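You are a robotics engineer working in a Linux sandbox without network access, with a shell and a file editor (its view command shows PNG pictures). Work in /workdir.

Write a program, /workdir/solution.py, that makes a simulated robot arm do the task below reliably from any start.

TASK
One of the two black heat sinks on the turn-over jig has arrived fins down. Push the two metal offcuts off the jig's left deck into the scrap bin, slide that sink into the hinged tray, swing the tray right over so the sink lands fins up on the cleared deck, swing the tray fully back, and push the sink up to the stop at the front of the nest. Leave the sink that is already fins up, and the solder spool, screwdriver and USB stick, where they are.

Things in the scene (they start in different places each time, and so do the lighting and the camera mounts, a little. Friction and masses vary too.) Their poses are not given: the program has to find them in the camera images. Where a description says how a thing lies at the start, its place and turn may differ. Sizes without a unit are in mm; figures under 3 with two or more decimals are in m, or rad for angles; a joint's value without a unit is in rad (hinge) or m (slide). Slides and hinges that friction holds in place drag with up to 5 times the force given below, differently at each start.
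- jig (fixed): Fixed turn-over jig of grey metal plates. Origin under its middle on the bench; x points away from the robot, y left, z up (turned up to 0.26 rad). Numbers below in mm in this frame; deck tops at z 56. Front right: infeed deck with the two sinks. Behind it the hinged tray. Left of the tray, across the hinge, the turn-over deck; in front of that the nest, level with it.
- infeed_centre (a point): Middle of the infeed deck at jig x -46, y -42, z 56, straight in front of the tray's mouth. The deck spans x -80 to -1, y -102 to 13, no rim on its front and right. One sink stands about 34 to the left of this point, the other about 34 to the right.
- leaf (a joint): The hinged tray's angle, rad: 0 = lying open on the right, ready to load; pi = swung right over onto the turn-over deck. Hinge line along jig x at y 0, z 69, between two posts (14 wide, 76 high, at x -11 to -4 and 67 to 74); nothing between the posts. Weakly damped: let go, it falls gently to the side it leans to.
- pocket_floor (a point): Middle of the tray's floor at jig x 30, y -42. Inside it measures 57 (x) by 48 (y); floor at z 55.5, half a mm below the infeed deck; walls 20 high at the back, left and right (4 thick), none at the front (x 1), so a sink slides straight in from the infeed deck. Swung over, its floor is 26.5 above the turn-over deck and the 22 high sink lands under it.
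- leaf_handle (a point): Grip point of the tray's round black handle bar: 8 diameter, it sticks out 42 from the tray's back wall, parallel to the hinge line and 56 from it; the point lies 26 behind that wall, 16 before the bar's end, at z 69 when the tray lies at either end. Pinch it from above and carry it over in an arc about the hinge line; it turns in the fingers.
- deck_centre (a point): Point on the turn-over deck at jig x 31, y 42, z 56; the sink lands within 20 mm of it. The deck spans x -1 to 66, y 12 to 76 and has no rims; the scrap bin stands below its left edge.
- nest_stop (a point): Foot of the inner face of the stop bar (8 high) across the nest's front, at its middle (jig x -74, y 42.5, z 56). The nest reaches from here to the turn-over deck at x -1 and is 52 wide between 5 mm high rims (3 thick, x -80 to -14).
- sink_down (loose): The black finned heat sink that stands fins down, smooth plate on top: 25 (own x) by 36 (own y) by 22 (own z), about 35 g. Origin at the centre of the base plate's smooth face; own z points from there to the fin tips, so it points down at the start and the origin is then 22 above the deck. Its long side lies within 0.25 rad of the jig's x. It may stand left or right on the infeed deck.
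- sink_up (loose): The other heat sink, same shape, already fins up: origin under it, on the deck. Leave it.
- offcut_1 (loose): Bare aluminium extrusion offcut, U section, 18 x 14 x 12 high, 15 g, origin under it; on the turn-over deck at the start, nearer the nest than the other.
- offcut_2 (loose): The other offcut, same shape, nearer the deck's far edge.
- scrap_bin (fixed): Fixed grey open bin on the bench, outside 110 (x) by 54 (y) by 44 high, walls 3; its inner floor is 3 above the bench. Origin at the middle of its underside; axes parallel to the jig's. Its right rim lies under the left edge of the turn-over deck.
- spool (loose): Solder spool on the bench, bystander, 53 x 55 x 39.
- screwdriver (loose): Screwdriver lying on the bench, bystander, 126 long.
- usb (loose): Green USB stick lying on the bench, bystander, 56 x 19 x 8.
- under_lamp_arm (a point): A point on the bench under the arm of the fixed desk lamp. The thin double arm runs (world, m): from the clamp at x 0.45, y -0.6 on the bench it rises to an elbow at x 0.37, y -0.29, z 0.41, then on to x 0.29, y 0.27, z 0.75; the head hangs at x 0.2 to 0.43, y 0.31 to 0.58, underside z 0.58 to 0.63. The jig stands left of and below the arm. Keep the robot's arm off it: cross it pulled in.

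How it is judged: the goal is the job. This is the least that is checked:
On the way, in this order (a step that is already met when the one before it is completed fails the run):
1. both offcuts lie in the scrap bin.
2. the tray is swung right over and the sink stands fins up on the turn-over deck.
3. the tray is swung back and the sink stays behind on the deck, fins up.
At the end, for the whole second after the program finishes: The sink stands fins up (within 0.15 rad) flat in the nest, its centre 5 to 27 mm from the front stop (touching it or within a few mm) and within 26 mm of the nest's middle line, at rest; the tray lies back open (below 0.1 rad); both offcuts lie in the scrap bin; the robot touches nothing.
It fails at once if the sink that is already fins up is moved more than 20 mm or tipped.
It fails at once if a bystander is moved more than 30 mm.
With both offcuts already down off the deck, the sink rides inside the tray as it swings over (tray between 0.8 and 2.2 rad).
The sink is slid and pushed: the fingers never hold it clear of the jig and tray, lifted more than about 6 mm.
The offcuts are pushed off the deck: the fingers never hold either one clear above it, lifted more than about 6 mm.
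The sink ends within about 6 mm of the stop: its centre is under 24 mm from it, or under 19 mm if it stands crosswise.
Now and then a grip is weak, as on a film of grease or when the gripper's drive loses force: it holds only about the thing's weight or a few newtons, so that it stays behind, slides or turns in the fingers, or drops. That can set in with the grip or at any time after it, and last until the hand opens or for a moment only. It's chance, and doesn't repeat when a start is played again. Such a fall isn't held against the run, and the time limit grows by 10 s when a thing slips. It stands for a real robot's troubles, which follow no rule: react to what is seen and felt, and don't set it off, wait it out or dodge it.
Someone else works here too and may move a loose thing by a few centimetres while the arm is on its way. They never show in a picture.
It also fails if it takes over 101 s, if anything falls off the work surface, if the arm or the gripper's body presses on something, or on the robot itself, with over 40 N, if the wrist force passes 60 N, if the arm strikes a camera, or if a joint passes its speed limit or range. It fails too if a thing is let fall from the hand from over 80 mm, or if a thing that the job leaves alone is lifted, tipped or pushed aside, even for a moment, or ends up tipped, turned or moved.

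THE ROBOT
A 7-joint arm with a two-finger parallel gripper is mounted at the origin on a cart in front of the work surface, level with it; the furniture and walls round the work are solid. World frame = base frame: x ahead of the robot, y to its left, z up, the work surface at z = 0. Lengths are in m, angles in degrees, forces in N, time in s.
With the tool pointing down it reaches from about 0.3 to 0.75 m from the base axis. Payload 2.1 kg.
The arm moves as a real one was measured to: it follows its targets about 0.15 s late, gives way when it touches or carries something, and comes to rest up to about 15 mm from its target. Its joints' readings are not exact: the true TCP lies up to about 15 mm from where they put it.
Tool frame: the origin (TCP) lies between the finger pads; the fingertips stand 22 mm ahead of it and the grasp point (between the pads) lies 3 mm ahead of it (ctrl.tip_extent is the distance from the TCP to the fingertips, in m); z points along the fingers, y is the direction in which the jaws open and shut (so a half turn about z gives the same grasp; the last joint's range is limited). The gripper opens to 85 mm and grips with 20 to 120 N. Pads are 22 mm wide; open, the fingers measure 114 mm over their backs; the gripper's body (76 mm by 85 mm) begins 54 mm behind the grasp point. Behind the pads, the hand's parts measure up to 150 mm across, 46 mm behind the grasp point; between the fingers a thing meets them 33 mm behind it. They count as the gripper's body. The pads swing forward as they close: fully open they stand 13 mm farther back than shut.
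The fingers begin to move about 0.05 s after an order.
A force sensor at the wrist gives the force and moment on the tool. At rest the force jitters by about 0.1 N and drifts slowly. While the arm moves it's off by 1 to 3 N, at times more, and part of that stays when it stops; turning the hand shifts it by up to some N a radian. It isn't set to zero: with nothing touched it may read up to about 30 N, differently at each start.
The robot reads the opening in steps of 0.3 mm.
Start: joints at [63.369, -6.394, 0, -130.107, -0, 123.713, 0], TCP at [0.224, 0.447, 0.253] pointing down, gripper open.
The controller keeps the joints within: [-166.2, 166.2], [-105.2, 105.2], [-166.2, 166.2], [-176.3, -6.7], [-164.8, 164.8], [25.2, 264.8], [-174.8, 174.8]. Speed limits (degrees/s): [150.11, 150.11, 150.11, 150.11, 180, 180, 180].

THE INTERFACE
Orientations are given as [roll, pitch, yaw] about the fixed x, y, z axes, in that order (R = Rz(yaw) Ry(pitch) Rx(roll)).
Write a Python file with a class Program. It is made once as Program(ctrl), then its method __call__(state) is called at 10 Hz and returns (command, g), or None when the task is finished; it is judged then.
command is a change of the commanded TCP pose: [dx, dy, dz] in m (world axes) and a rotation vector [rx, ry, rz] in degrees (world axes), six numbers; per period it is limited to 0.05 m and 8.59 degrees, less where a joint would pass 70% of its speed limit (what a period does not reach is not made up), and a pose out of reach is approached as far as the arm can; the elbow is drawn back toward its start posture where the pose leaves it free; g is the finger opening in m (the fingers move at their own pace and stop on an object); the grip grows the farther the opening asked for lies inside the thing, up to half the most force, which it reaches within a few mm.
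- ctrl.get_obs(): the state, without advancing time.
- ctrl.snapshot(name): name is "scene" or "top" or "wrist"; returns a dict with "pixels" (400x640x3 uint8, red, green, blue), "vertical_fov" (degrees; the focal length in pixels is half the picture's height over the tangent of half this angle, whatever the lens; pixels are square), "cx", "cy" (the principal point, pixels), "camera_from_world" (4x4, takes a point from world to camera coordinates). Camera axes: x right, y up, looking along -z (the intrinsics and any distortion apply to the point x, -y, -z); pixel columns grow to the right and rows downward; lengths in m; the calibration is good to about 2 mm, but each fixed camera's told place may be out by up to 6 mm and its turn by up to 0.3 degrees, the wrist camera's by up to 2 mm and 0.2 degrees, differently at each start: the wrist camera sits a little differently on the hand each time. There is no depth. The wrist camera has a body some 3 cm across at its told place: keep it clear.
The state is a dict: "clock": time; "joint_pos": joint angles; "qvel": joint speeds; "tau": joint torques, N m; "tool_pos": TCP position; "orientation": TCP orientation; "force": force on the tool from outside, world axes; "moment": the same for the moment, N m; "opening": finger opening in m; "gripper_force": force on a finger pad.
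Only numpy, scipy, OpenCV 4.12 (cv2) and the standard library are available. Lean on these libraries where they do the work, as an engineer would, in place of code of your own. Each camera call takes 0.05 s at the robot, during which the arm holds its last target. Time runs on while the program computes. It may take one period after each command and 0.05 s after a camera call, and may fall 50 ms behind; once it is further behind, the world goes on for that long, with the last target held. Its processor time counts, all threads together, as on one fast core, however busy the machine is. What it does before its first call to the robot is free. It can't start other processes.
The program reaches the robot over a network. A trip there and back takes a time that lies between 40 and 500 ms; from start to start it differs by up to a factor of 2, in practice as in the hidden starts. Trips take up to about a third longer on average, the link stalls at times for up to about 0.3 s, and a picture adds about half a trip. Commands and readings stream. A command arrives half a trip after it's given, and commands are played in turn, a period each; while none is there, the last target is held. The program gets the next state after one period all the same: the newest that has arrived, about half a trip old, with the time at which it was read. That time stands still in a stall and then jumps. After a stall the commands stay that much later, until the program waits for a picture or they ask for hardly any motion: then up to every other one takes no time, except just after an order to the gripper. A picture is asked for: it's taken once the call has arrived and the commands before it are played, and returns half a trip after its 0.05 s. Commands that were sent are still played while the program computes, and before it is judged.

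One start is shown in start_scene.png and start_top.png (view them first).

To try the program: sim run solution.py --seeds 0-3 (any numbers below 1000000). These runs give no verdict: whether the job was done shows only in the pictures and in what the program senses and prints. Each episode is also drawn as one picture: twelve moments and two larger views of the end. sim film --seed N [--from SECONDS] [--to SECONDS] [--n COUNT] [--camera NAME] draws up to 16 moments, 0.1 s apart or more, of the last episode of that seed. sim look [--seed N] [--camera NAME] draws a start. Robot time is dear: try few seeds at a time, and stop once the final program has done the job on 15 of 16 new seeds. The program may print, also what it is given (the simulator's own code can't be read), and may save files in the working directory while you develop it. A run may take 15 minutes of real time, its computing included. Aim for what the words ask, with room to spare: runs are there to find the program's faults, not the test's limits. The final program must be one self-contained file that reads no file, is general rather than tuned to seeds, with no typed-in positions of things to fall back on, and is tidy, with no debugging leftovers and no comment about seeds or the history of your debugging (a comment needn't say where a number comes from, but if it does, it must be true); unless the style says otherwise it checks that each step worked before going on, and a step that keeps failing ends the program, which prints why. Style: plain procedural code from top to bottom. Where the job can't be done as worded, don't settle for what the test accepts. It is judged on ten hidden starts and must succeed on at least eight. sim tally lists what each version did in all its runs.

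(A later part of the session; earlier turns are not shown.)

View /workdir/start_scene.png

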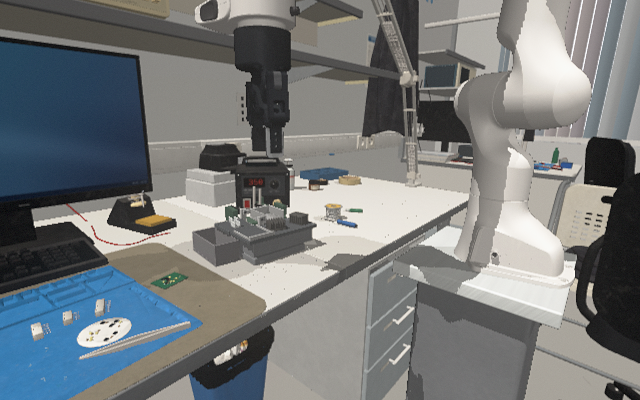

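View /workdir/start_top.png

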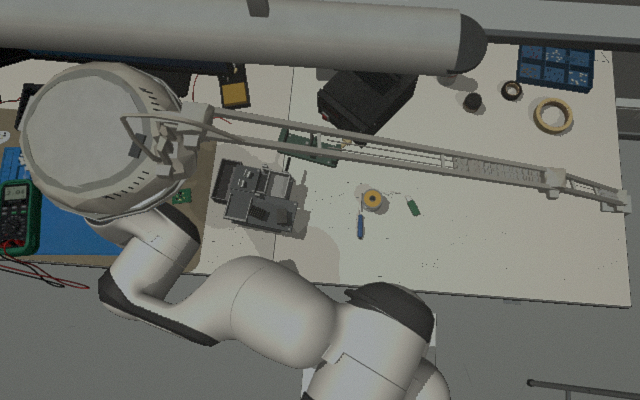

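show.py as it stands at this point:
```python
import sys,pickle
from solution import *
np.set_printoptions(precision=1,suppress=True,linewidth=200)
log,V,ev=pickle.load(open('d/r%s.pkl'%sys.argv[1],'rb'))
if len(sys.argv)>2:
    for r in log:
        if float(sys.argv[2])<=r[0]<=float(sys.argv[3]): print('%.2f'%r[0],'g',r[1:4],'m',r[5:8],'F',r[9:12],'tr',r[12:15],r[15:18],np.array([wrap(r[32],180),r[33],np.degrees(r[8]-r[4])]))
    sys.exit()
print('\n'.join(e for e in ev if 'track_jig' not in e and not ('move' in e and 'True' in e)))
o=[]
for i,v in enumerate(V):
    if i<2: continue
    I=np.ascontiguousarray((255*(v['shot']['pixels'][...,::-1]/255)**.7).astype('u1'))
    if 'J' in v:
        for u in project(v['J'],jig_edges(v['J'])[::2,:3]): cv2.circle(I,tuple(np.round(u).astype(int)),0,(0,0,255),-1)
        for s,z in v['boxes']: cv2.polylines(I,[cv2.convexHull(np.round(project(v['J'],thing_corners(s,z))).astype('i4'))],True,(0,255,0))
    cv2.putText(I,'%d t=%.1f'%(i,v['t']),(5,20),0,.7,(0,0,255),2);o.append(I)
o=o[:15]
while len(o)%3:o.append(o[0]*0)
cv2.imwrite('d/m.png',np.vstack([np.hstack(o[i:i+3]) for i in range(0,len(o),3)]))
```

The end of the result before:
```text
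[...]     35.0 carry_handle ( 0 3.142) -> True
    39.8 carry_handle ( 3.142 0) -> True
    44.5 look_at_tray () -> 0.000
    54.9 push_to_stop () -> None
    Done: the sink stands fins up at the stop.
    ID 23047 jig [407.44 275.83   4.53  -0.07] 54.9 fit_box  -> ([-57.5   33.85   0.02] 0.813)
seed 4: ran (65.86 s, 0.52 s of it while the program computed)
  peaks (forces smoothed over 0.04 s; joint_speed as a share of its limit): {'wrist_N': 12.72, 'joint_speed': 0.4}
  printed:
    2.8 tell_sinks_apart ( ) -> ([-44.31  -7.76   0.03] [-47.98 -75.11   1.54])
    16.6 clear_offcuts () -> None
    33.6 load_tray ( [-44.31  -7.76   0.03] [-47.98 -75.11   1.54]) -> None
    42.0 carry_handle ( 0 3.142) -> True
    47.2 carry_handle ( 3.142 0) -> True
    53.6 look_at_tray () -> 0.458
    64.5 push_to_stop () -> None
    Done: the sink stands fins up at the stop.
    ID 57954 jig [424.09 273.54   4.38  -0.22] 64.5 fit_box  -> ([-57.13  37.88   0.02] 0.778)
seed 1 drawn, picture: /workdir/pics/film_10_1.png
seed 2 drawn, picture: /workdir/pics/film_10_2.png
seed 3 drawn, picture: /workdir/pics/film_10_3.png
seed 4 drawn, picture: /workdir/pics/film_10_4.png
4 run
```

```bash
cd /workdir; python3 show.py 6920 >/dev/null; cp d/m.png d/b.png; python3 show.py 57954 | tail -48; python3 show.py 57954 10 66 | awk 'NR%3==0 && ($1<33 || $1>57)' | tr -s ' '
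```

View /workdir/d/m.png

View /workdir/d/b.png

```text
16.6 fit_box  -> ([69. 12.  0.] -0.000)
16.6 clear_offcuts () -> None
VIEW 6
18.8 fit_edges  -> ([422.82 273.89   2.97  -0.24] 84)
18.8 fit_box  -> ([-44.49  -9.45  -0.01] 0.652)
22.9 descend ( -45.493 -9.436 87.200 -1.584 1.200) -> True
23.5 pinch ( 36.000) -> True
23.5 plan_slide ((-45.493 -9.436 -0.013) [-47.98 -75.11   1.54]) -> [[-39.49 -36.     0.  ]
 [-20.   -36.     0.  ]
 [ 10.   -36.     0.  ]]
26.1 slide ( [[-39.49 -36.     0.  ]] -1.571 87.200) -> True
VIEW 7
26.4 fit_edges  -> ([421.35 274.92   2.68  -0.23] 85)
26.4 fit_box  -> ([-38.02 -34.43   0.13] 0.573)
30.6 slide ( ([-20. -36.   0.] [ 10. -36.   0.] (25.000 -36.000 0.000)) -1.571 87.200) -> True
VIEW 8
33.6 fit_edges  -> ([421.64 270.61   2.32  -0.23] 119)
33.6 sink_in_tray () -> True
33.6 fit_box  -> ([  18.42 -104.46    0.25] 0.001)
33.6 load_tray ( [-44.31  -7.76   0.03] [-47.98 -75.11   1.54]) -> None
37.3 descend ( 88.000 -56.000 78.840 0 1.500) -> True
38.2 pinch ( 8) -> True
42.0 carry_handle ( 0 3.142) -> True
43.4 pinch ( 8) -> True
47.2 carry_handle ( 3.142 0) -> True
VIEW 9
50.1 fit_edges  -> ([423.23 267.81   2.4   -0.23] 79)
50.1 tray_angle () -> 0.524
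VIEW 10
51.3 fit_edges  -> ([423.02 267.53   1.83  -0.23] 79)
51.3 tray_angle () -> 0.458
VIEW 11
52.3 fit_edges  -> ([422.85 267.63   1.97  -0.23] 77)
52.3 tray_angle () -> 0.458
VIEW 12
53.3 fit_edges  -> ([422.96 267.58   1.78  -0.23] 75)
53.3 tray_angle () -> 0.458
53.6 look_at_tray () -> 0.458
VIEW 13
55.4 fit_edges  -> ([423.41 269.68   2.83  -0.23] 96)
55.4 fit_box  -> ([23.75 43.58 -0.06] 0.795)
55.4 ribbing ( [23.75 43.58 -0.06]) -> 0.286
58.1 descend ( 58.489 43.579 82.380 0 1.500) -> True
VIEW 14
64.5 fit_edges  -> ([424.09 273.54   4.38  -0.22] 131)
64.5 fit_box  -> ([-57.13  37.88   0.02] 0.778)
64.5 ribbing ( [-57.13  37.88   0.02]) -> 0.211
64.5 push_to_stop () -> None
10.23 g [ 32.8 0.2 121.2] m [ 33. -3. 121.5] F [-0.3 -0.2 0.4] tr [-0.9 -0.2 1. ] [0. 0. 0.] [-0.3 0.3 0.1]
10.93 g [ 40. 17. 113.7] m [ 32.9 -2.9 121.5] F [-0.2 -0.2 0. ] tr [-1.1 0.1 1.2] [0. 0. 0.] [-0.2 0.2 0.2]
11.22 g [ 45.4 29.5 108. ] m [ 34.2 8.9 119.6] F [-0.8 -0.3 0.6] tr [-1.1 0.1 1.2] [0. 0. 0.] [-0. 0.1 0.3]
11.52 g [ 45.4 29.5 108. ] m [ 41.6 24.9 110. ] F [-0. 0.2 -0.5] tr [-0.8 -0.2 1.1] [0. 0. 0.] [-0.1 0.2 0.3]
11.81 g [ 45.4 29.5 106.8] m [ 44.8 29.1 107.5] F [0. 0. 0.] tr [-0.6 -0.2 1.2] [0. 0. 0.] [-0.1 0.2 0.3]
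12.12 g [45.4 29.5 97.1] m [ 44.9 29.2 107.7] F [-0.2 -0. -0.3] tr [-0.4 -0.1 1.2] [0. 0. 0.] [-0.1 0.1 0.3]
12.38 g [45.4 29.5 86.1] m [ 44.5 28.8 104.8] F [-0.1 -0.5 0.8] tr [-0.2 -0. 1.2] [0. 0. 0.] [-0.2 0.3 0.3]
12.72 g [45.4 29.5 82.5] m [44.8 28.9 91.1] F [-0.6 0.1 -0.1] tr [-0. 0.1 1.2] [0. 0. 0.] [-0.2 0.2 0.3]
13.00 g [45.4 29.5 82.5] m [45.2 29.1 83.1] F [-0.1 0.1 -0.1] tr [0.1 0.2 1.2] [0. 0. 0.] [-0.2 0.1 0.3]
13.31 g [45.4 38.4 82.5] m [45.1 29. 82.5] F [-0.4 0.3 0.2] tr [0.3 0.3 1.2] [0. 0. 0.] [-0.2 0.2 0.3]
13.62 g [45.4 51.8 82.5] m [45.6 32.5 83.5] F [-0.6 -0.1 -0.5] tr [0.3 0.4 1.1] [0. 0. 0.] [-0. -0. 0.3]
13.88 g [45.4 65.1 82.5] m [45.2 45.4 83.6] F [-0.4 -0.2 -0.5] tr [0.3 0.4 0.9] [0. 0. 0.] [ 0.3 -0.3 0.4]
14.22 g [45.4 74. 82.5] m [45.8 59.9 83.6] F [-0.2 -0.2 -0.3] tr [0.3 0.4 0.8] [0. 0. 0.] [ 0.3 -0.3 0.3]
14.52 g [45.4 74. 85.1] m [45.4 72.9 82.7] F [-0.2 -0.2 0.2] tr [0.3 0.4 0.8] [0. 0. 0.] [ 0.3 -0.3 0.4]
14.82 g [ 45.4 74. 106.2] m [46.2 75.5 81.8] F [-0.3 -0.4 -0.4] tr [0. 0.1 0.9] [0. 0. 0.] [ 0.2 -0.2 0.3]
15.12 g [ 45.4 74. 122. ] m [48.4 77.9 91.3] F [-0.3 0.5 -1.2] tr [-0.2 -0.2 0.9] [0. 0. 0.] [ 0.3 -0.2 0.3]
15.39 g [ 40.1 43.6 122. ] m [ 48.3 77.8 115.6] F [ 0.5 -0.4 0.2] tr [-0.6 -0.5 0.9] [0. 0. 0.] [ 0.3 -0.2 0.3]
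15.71 g [ 32.9 3.1 122. ] m [ 45.6 66.3 119. ] F [-0.2 0.1 -0.3] tr [-0.6 -0.5 0.9] [0. 0. 0.] [-0.2 0.2 0.2]
15.98 g [ 32. -2. 122.] m [ 41.5 24. 117. ] F [-0.3 -1. -0.9] tr [-0.7 -0.5 1. ] [0. 0. 0.] [-0.7 0.6 0.1]
16.31 g [ 30. -2.2 122. ] m [ 32.3 -3.1 121.9] F [-0.1 0. -0.2] tr [-0.8 -0.3 1.1] [46. 0. 0.] [-0.3 0.3 2.5]
17.02 g [ 14.4 -3.4 122. ] m [ 32.2 -3.1 121.8] F [ 0.4 0.1 -0.1] tr [-0.8 -0. 1.1] [46. 14.6 0. ] [-0.2 0.2 20.4]
17.31 g [ -3.2 -4.7 122. ] m [ 22.3 -1.2 119. ] F [-0.3 0.5 0.3] tr [-0.8 -0. 1.4] [46. 46.1 0. ] [-0.4 0.3 29.8]
17.58 g [-20.8 -6. 122. ] m [ 4.3 -1.1 119.6] F [ 0.2 1. -0.3] tr [-0.8 -0.2 1.6] [46. 46.1 0. ] [-0.6 0.2 32.4]
17.91 g [-38.4 -7.3 122. ] m [-15.1 -3.5 120.1] F [-0. 1.7 -0.9] tr [-0.8 -0.3 1.7] [46. 46.1 0. ] [-0.7 -0.1 30.7]
18.21 g [-44.3 -7.8 122. ] m [-32.7 -5.6 120. ] F [ 0.9 -0.2 -0.9] tr [-0.9 -0.5 1.9] [46. 46.1 0. ] [-0.7 -0.3 17.1]
18.51 g [-43.6 -10.8 119.5] m [-44.4 -11.7 121.6] F [ 0.9 0.4 -0.3] tr [-0.8 -0.6 2.2] [46. 46.1 0. ] [-0.6 -0.5 1.1]
19.09 g [-45.5 -9.4 108. ] m [-44.5 -11.9 121.5] F [ 1.2 0.5 -0.3] tr [-0.4 -0.4 2.2] [46. 46.1 0. ] [-0.5 -0.5 3.6]
19.39 g [-45.5 -9.4 108. ] m [-46.2 -12.7 112.9] F [0.8 0.3 0. ] tr [0.1 0. 2.1] [46. 46.1 0. ] [-0.4 -0.4 1.3]
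19.68 g [-45.5 -9.4 108. ] m [-46.9 -12.2 107.6] F [ 1.2 0.4 -0.2] tr [0.7 0.7 2.2] [46. 46.1 0. ] [-0.5 -0.5 0.4]
19.98 g [-45.5 -9.4 108. ] m [-45.5 -10.6 109. ] F [ 1. 0.5 -0.2] tr [0.9 1.1 2. ] [46. 46.1 0. ] [-0.3 -0.3 0.3]
20.27 g [-45.5 -9.4 108. ] m [-45.2 -10.3 108.8] F [ 1. 0.4 -0.1] tr [0.9 1.4 1.7] [46. 46.1 0. ] [-0.3 -0.3 0.3]
20.60 g [-45.5 -9.4 104.5] m [-45.1 -10.1 108.6] F [-0.1 0.1 -0.2] tr [0.9 1.7 1.5] [46. 46.1 0. ] [-0.4 -0.4 0.3]
20.89 g [-45.5 -9.4 94.1] m [-45.3 -10.3 107.9] F [-0. 0. -0.] tr [0.8 1.9 1.4] [46. 46.1 0. ] [-0.4 -0.4 0.3]
21.19 g [-45.5 -9.4 87.2] m [-45.3 -9.8 99.9] F [-0.2 0.3 -0.2] tr [0.8 2.1 1.4] [46. 46.1 0. ] [-0.4 -0.4 0.3]
21.49 g [-45.5 -9.4 87.2] m [-45.2 -9.4 89.2] F [-1.8 -1. 5.9] tr [0.8 2.1 1.4] [46. 46.1 3.4] [-0.4 -0.4 0.3]
21.77 g [-45.5 -9.4 87.2] m [-45.1 -9.2 89.1] F [-1.8 -1.8 6.3] tr [0.7 2.1 1.3] [46. 46.1 3.1] [-0.3 -0.4 0.2]
22.09 g [-45.5 -9.4 87.2] m [-45.1 -9.2 89.1] F [-1.6 -1.9 6.2] tr [0.5 2.1 0.7] [46. 46.1 3.1] [-0.3 -0.4 0.2]
22.38 g [-45.5 -9.4 87.2] m [-45.1 -9.2 89.1] F [-1.5 -1.8 6.4] tr [0.4 2. 0.2] [46. 46.1 3.1] [-0.3 -0.4 0.2]
22.69 g [-45.5 -9.4 87.2] m [-45.1 -9.2 89.1] F [-1.7 -1.7 6.2] tr [ 0.3 2. -0.4] [46. 46.1 3.1] [-0.3 -0.4 0.1]
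22.99 g [-45.5 -9.4 87.2] m [-45.1 -9.2 89.1] F [-1.6 -1.6 6.2] tr [ 0.2 1.9 -0.6] [36. 46.1 3.1] [-0.3 -0.4 0.1]
23.29 g [-45.5 -9.4 87.2] m [-45.7 -9. 87.5] F [-0.1 0.5 0.1] tr [ 0.2 1.9 -0.6] [33. 35.9 0.2] [-0.3 -0.3 0.2]
23.58 g [-44.7 -12.8 86.9] m [-45.5 -8.7 87.4] F [-0.4 -0.7 3. ] tr [ 0.2 1.8 -0.5] [33. 34.2 53.2] [-0.2 -0.2 0.1]
23.88 g [-42.5 -22.7 86. ] m [-45.5 -8.7 87.3] F [-0.3 -0.4 3.3] tr [ 0.1 1.6 -0.3] [33. 34.2 53.3] [-0.2 -0.3 -0.2]
24.18 g [-40.2 -32.7 85. ] m [-44.1 -11.8 87.3] F [-0.6 2.8 4.4] tr [0. 1.5 0.3] [33. 34.2 53.3] [-0.2 -0.1 -0.2]
24.50 g [-39.5 -36. 84.7] m [-40.8 -22.5 87.2] F [-0.4 2.6 4.1] tr [-0.4 1.6 0.8] [33. 34.2 53.3] [-0.1 0. -0. ]
24.80 g [-39.5 -36. 84.7] m [-39.5 -29.7 87.2] F [0.3 2. 3.6] tr [-0.9 1.6 1.2] [33. 34.2 53.3] [-0.1 0. 0.2]
25.09 g [-39.5 -36. 84.7] m [-39.5 -30.3 87.3] F [0.7 1.9 3.1] tr [-1.2 0.8 1.4] [33. 34.2 53.3] [-0.1 0. 0.1]
25.39 g [-39.5 -36. 84.7] m [-39.6 -30.4 87.3] F [0.9 1.8 2.8] tr [-1.6 -0.1 1.5] [33. 34.2 53.3] [-0.1 0. 0.1]
25.69 g [-39.5 -36. 84.7] m [-40.1 -31.4 87.2] F [1. 1.8 2.8] tr [-1.9 -1. 1.6] [33. 34.2 53.3] [-0.1 0. 0.1]
25.98 g [-39.5 -36. 84.7] m [-40.4 -32.4 87.2] F [0.5 2. 3.1] tr [-1.9 -1.9 1.8] [33. 34.2 53.3] [-0.2 -0. 0.2]
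26.58 g [-32. -36.3 84.9] m [-39. -34.2 87.6] F [0.3 2. 2.5] tr [-1.8 -2.7 1.8] [33. 34.2 53.3] [-0.1 0.1 0.1]
26.88 g [-23. -36.1 84.7] m [-38.1 -35. 87.6] F [-2.2 1.5 3.8] tr [-1.7 -3.3 2. ] [33. 34.2 53.2] [-0.1 0.1 -0.1]
27.18 g [-18.9 -36. 84.7] m [-30.4 -38.9 87.6] F [-2. 0.5 2.2] tr [-1.7 -2.9 1.9] [33. 34.2 53.1] [-0.1 0.1 -0. ]
27.48 g [-10. -36. 84.7] m [-24.5 -39. 87.6] F [-2.2 -0.5 3.1] tr [-1.5 -2.1 2.1] [33. 34.2 53.1] [-0.2 -0.1 0.1]
27.76 g [ 0. -36. 84.7] m [-19.7 -38.5 87.7] F [-2.2 -0.4 2.1] tr [-1.2 -1.4 2. ] [33. 34.2 53.1] [-0.1 -0. 0.2]
28.06 g [ 8.9 -36. 84.7] m [ -8.8 -37.9 87.7] F [-2.3 0.2 2. ] tr [-1.1 -1. 2. ] [33. 34.2 53.1] [-0.1 -0. 0.1]
28.32 g [ 13. -36. 84.7] m [ -0.3 -37.4 87.8] F [-1.6 -0.9 2.6] tr [-1. -0.6 2. ] [33. 34.2 53.1] [-0.1 -0. 0.2]
28.68 g [ 22. -36. 84.7] m [ 6.7 -36.7 87.8] F [-2.1 -0.5 3.2] tr [-1. -0.3 2.2] [33. 34.2 53.2] [-0.1 -0.1 0.2]
28.96 g [ 25. -36. 84.7] m [ 13.2 -36.5 87.9] F [-2.1 0.3 2.5] tr [-0.9 -0.2 2.1] [33. 34.2 53.1] [-0. -0. 0.2]
29.26 g [ 25. -36. 84.7] m [ 21.2 -36.2 87.3] F [-3. -0.6 4.3] tr [-0.8 -0.1 2.3] [33. 34.2 53.5] [-0.1 -0.1 0.2]
29.57 g [ 25. -36. 84.7] m [ 21.4 -36.2 87.3] F [-1.9 -0.6 2.5] tr [-0.2 -0.2 2.4] [33. 34.2 53.3] [-0.2 -0.2 0.2]
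29.87 g [ 25. -36. 84.7] m [ 21.4 -36.2 87.4] F [-1.8 -0.6 2.3] tr [ 0.7 -0.4 2.4] [33. 34.2 53.2] [-0.2 -0.2 0.2]
30.16 g [ 25. -36. 84.7] m [ 21.8 -36. 87.4] F [-1.8 -0.5 2.1] tr [ 1.6 -0.6 2.2] [33. 34.2 53.2] [-0.2 -0.2 0.2]
30.48 g [ 25. -36. 84.7] m [ 23. -35.7 87.4] F [-1.7 0. 1.9] tr [ 2.2 -0.8 2. ] [33. 34.2 53.3] [-0.1 -0.1 0.2]
30.78 g [ 25. -36. 84.7] m [ 23.9 -35.6 87.4] F [-2.1 0.1 2.5] tr [ 2.2 -0.8 2. ] [43. 34.2 53.3] [-0.1 -0.1 0.2]
31.06 g [ 25. -36. 99.6] m [ 25.2 -36.2 85.9] F [-3. -0.8 3.1] tr [ 2.3 -0.8 2. ] [43. 43.1 1.9] [-0.2 -0.2 0.1]
31.38 g [ 25. -36. 119.5] m [ 25.6 -35.8 87.4] F [-1.7 -0.5 -1.1] tr [ 2.3 -0.8 2. ] [43. 43.1 0.4] [-0.3 -0.3 0.1]
31.68 g [ 26.8 -35.6 122. ] m [ 29.2 -32.4 108.9] F [-0.4 0.3 0.5] tr [ 1.8 -1. 2. ] [24. 43.1 0. ] [-0.1 0. -6.3]
31.98 g [ 32.1 -34.3 122. ] m [ 28.3 -33.6 122.6] F [ 0.2 -0.1 -0.6] tr [ 1.5 -1.5 2.1] [24. 24.1 0. ] [ -0. -0.1 -24.6]
32.28 g [ 37.5 -33. 122. ] m [ 30.8 -36. 122.7] F [-0.1 -0.5 -0.5] tr [ 1.5 -1.5 1.9] [24. 24.1 0. ] [ -0.1 -0. -30.4]
32.58 g [ 42.9 -31.7 122. ] m [ 36.2 -34.8 123.2] F [-1.3 -0.6 -0.5] tr [ 1.5 -1. 1.6] [24. 24.1 0. ] [ 0.1 0.1 -31.4]
32.88 g [ 48.2 -30.4 122. ] m [ 41.8 -32.7 122.7] F [-1.3 -0.4 -0.3] tr [ 1.5 -0.7 1.4] [24. 24.1 0. ] [ 0.3 0. -31.4]
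57.25 g [58.5 43.6 86. ] m [ 58.9 42.5 108. ] F [-0. 0.1 0.5] tr [-0.2 0.5 1.5] [6. 6.1 0. ] [-0.2 0.1 0.4]
57.54 g [58.5 43.6 82.4] m [58.2 42.9 97.5] F [-0.2 0.2 -0.1] tr [-0.1 0.7 1.5] [6. 6.1 0. ] [-0.2 0.1 0.5]
57.86 g [58.5 43.6 82.4] m [58. 43.6 85.7] F [ 0.6 0. -0.2] tr [0. 0.7 1.5] [6. 6.1 0. ] [-0.2 0.2 0.5]
58.11 g [54.1 43.6 82.4] m [58. 43.8 82.6] F [ 0.1 -0.1 0.2] tr [0. 0.7 1.4] [6. 6.1 0. ] [-0.1 0.2 0.5]
58.46 g [41. 43.6 82.4] m [58. 43.8 82.6] F [-0.2 -0.2 -0. ] tr [0. 0.6 1.4] [6. 6.1 0. ] [-0.1 0.2 0.5]
58.77 g [28. 43.6 82.4] m [53.3 45.9 80.8] F [ 0.4 -0.2 0.2] tr [-0. 0.4 1.5] [6. 6.1 0. ] [-0.2 0.2 0.5]
59.03 g [14.9 43.6 82.4] m [42.1 47.2 80.2] F [ 0.6 -0.1 -0.1] tr [-0.2 -0.1 1.8] [6. 6.1 0.1] [-0.2 0.2 0.5]
59.36 g [ 1.8 43.6 82.4] m [27.4 46.3 80.2] F [-0.1 -0. -0.6] tr [-0.2 -0.6 2.1] [6. 6.1 0.1] [-0.3 0.2 0.5]
59.64 g [-11.3 43.6 82.4] m [15.1 45.7 80.5] F [0.9 1.2 0.1] tr [-0.3 -0.9 2.4] [6. 6.1 0.1] [-0.3 0.2 0.5]
59.95 g [-20. 43.6 82.4] m [ 1.7 45. 80.9] F [ 0.4 -0.2 -0. ] tr [-0.4 -1.1 2.7] [6. 6.1 0.1] [-0.3 0.2 0.5]
60.26 g [-22.2 43.6 82.4] m [-11.7 44.5 81.2] F [ 0.1 -0.1 -0.2] tr [-0.4 -1.4 3. ] [6. 6.1 0.1] [-0.4 0.2 0.4]
60.55 g [-25.6 43.6 82.4] m [-19. 43.6 82.2] F [-0.1 0.1 0.1] tr [-0.4 -1.5 3.1] [6. 6.1 0.1] [-0.3 0.1 0.4]
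60.86 g [-28.6 43.6 82.4] m [-20.1 42.8 82.5] F [ 0.6 0.2 -0.2] tr [-0.6 -1.3 3.1] [6. 6.1 0.1] [-0.3 0. 0.3]
61.15 g [-29. 43.6 82.4] m [-23.7 42.6 82.5] F [ 0.3 0. -0.1] tr [-0.9 -1. 3.1] [6. 6.1 0.1] [-0.3 0.1 0.3]
61.46 g [-29. 43.6 82.4] m [-27. 42.7 82.5] F [ 0.1 -0.1 -0.1] tr [-1. -0.7 3. ] [6. 6.1 0.1] [-0.3 0.1 0.4]
61.75 g [-29. 43.6 82.4] m [-27.4 42.8 82.6] F [ 0.3 -0.2 -0.1] tr [-1.4 -0.4 3. ] [6. 6.1 0.1] [-0.3 0.1 0.4]
62.06 g [-29. 43.6 82.4] m [-27.8 43.1 82.6] F [ 0.2 -0.1 -0.3] tr [-1.7 -0.1 2.9] [6. 6.1 0.1] [-0.3 0.1 0.4]
62.36 g [-29. 43.6 82.4] m [-28.3 43.5 82.6] F [ 0.4 -0.3 -0.1] tr [-2. 0. 2.8] [6. 6.1 0.1] [-0.3 0.1 0.4]
62.65 g [-24. 43.6 84. ] m [-28.6 43.8 82.5] F [ 0.4 -0.2 0.1] tr [-2. -0. 2.8] [6. 6.1 0.1] [-0.3 0. 0.4]
62.96 g [-23. 43.6 91.9] m [-28.5 44.1 82.7] F [-0.1 -0. -0.2] tr [-2. -0.1 2.8] [6. 6.1 0. ] [-0.3 0. 0.4]
63.27 g [-23. 43.6 114.5] m [-23.6 44.8 85.3] F [-0. 0.2 -0.2] tr [-2. -0.3 2.7] [6. 6.1 0. ] [ 0.1 -0.2 0.2]
63.56 g [-23.8 43.6 122. ] m [-21.9 46.6 99.9] F [0.5 0.2 0.7] tr [-2.1 -0.5 2.7] [6. 6.1 0. ] [ 0.1 -0.3 0.2]
63.87 g [-26. 43.6 122. ] m [-22.2 45.5 122.3] F [-0.1 -0.3 0.4] tr [-2.4 -1. 2.7] [6. 6.1 0. ] [ 0. -0.4 0.2]
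64.14 g [-25.4 39.9 120.5] m [-25.2 39.6 120.2] F [ 0.3 -0.1 -0.1] tr [-2.6 -1.3 2.4] [6. 6.1 0. ] [-0.1 -0.3 0.4]
```

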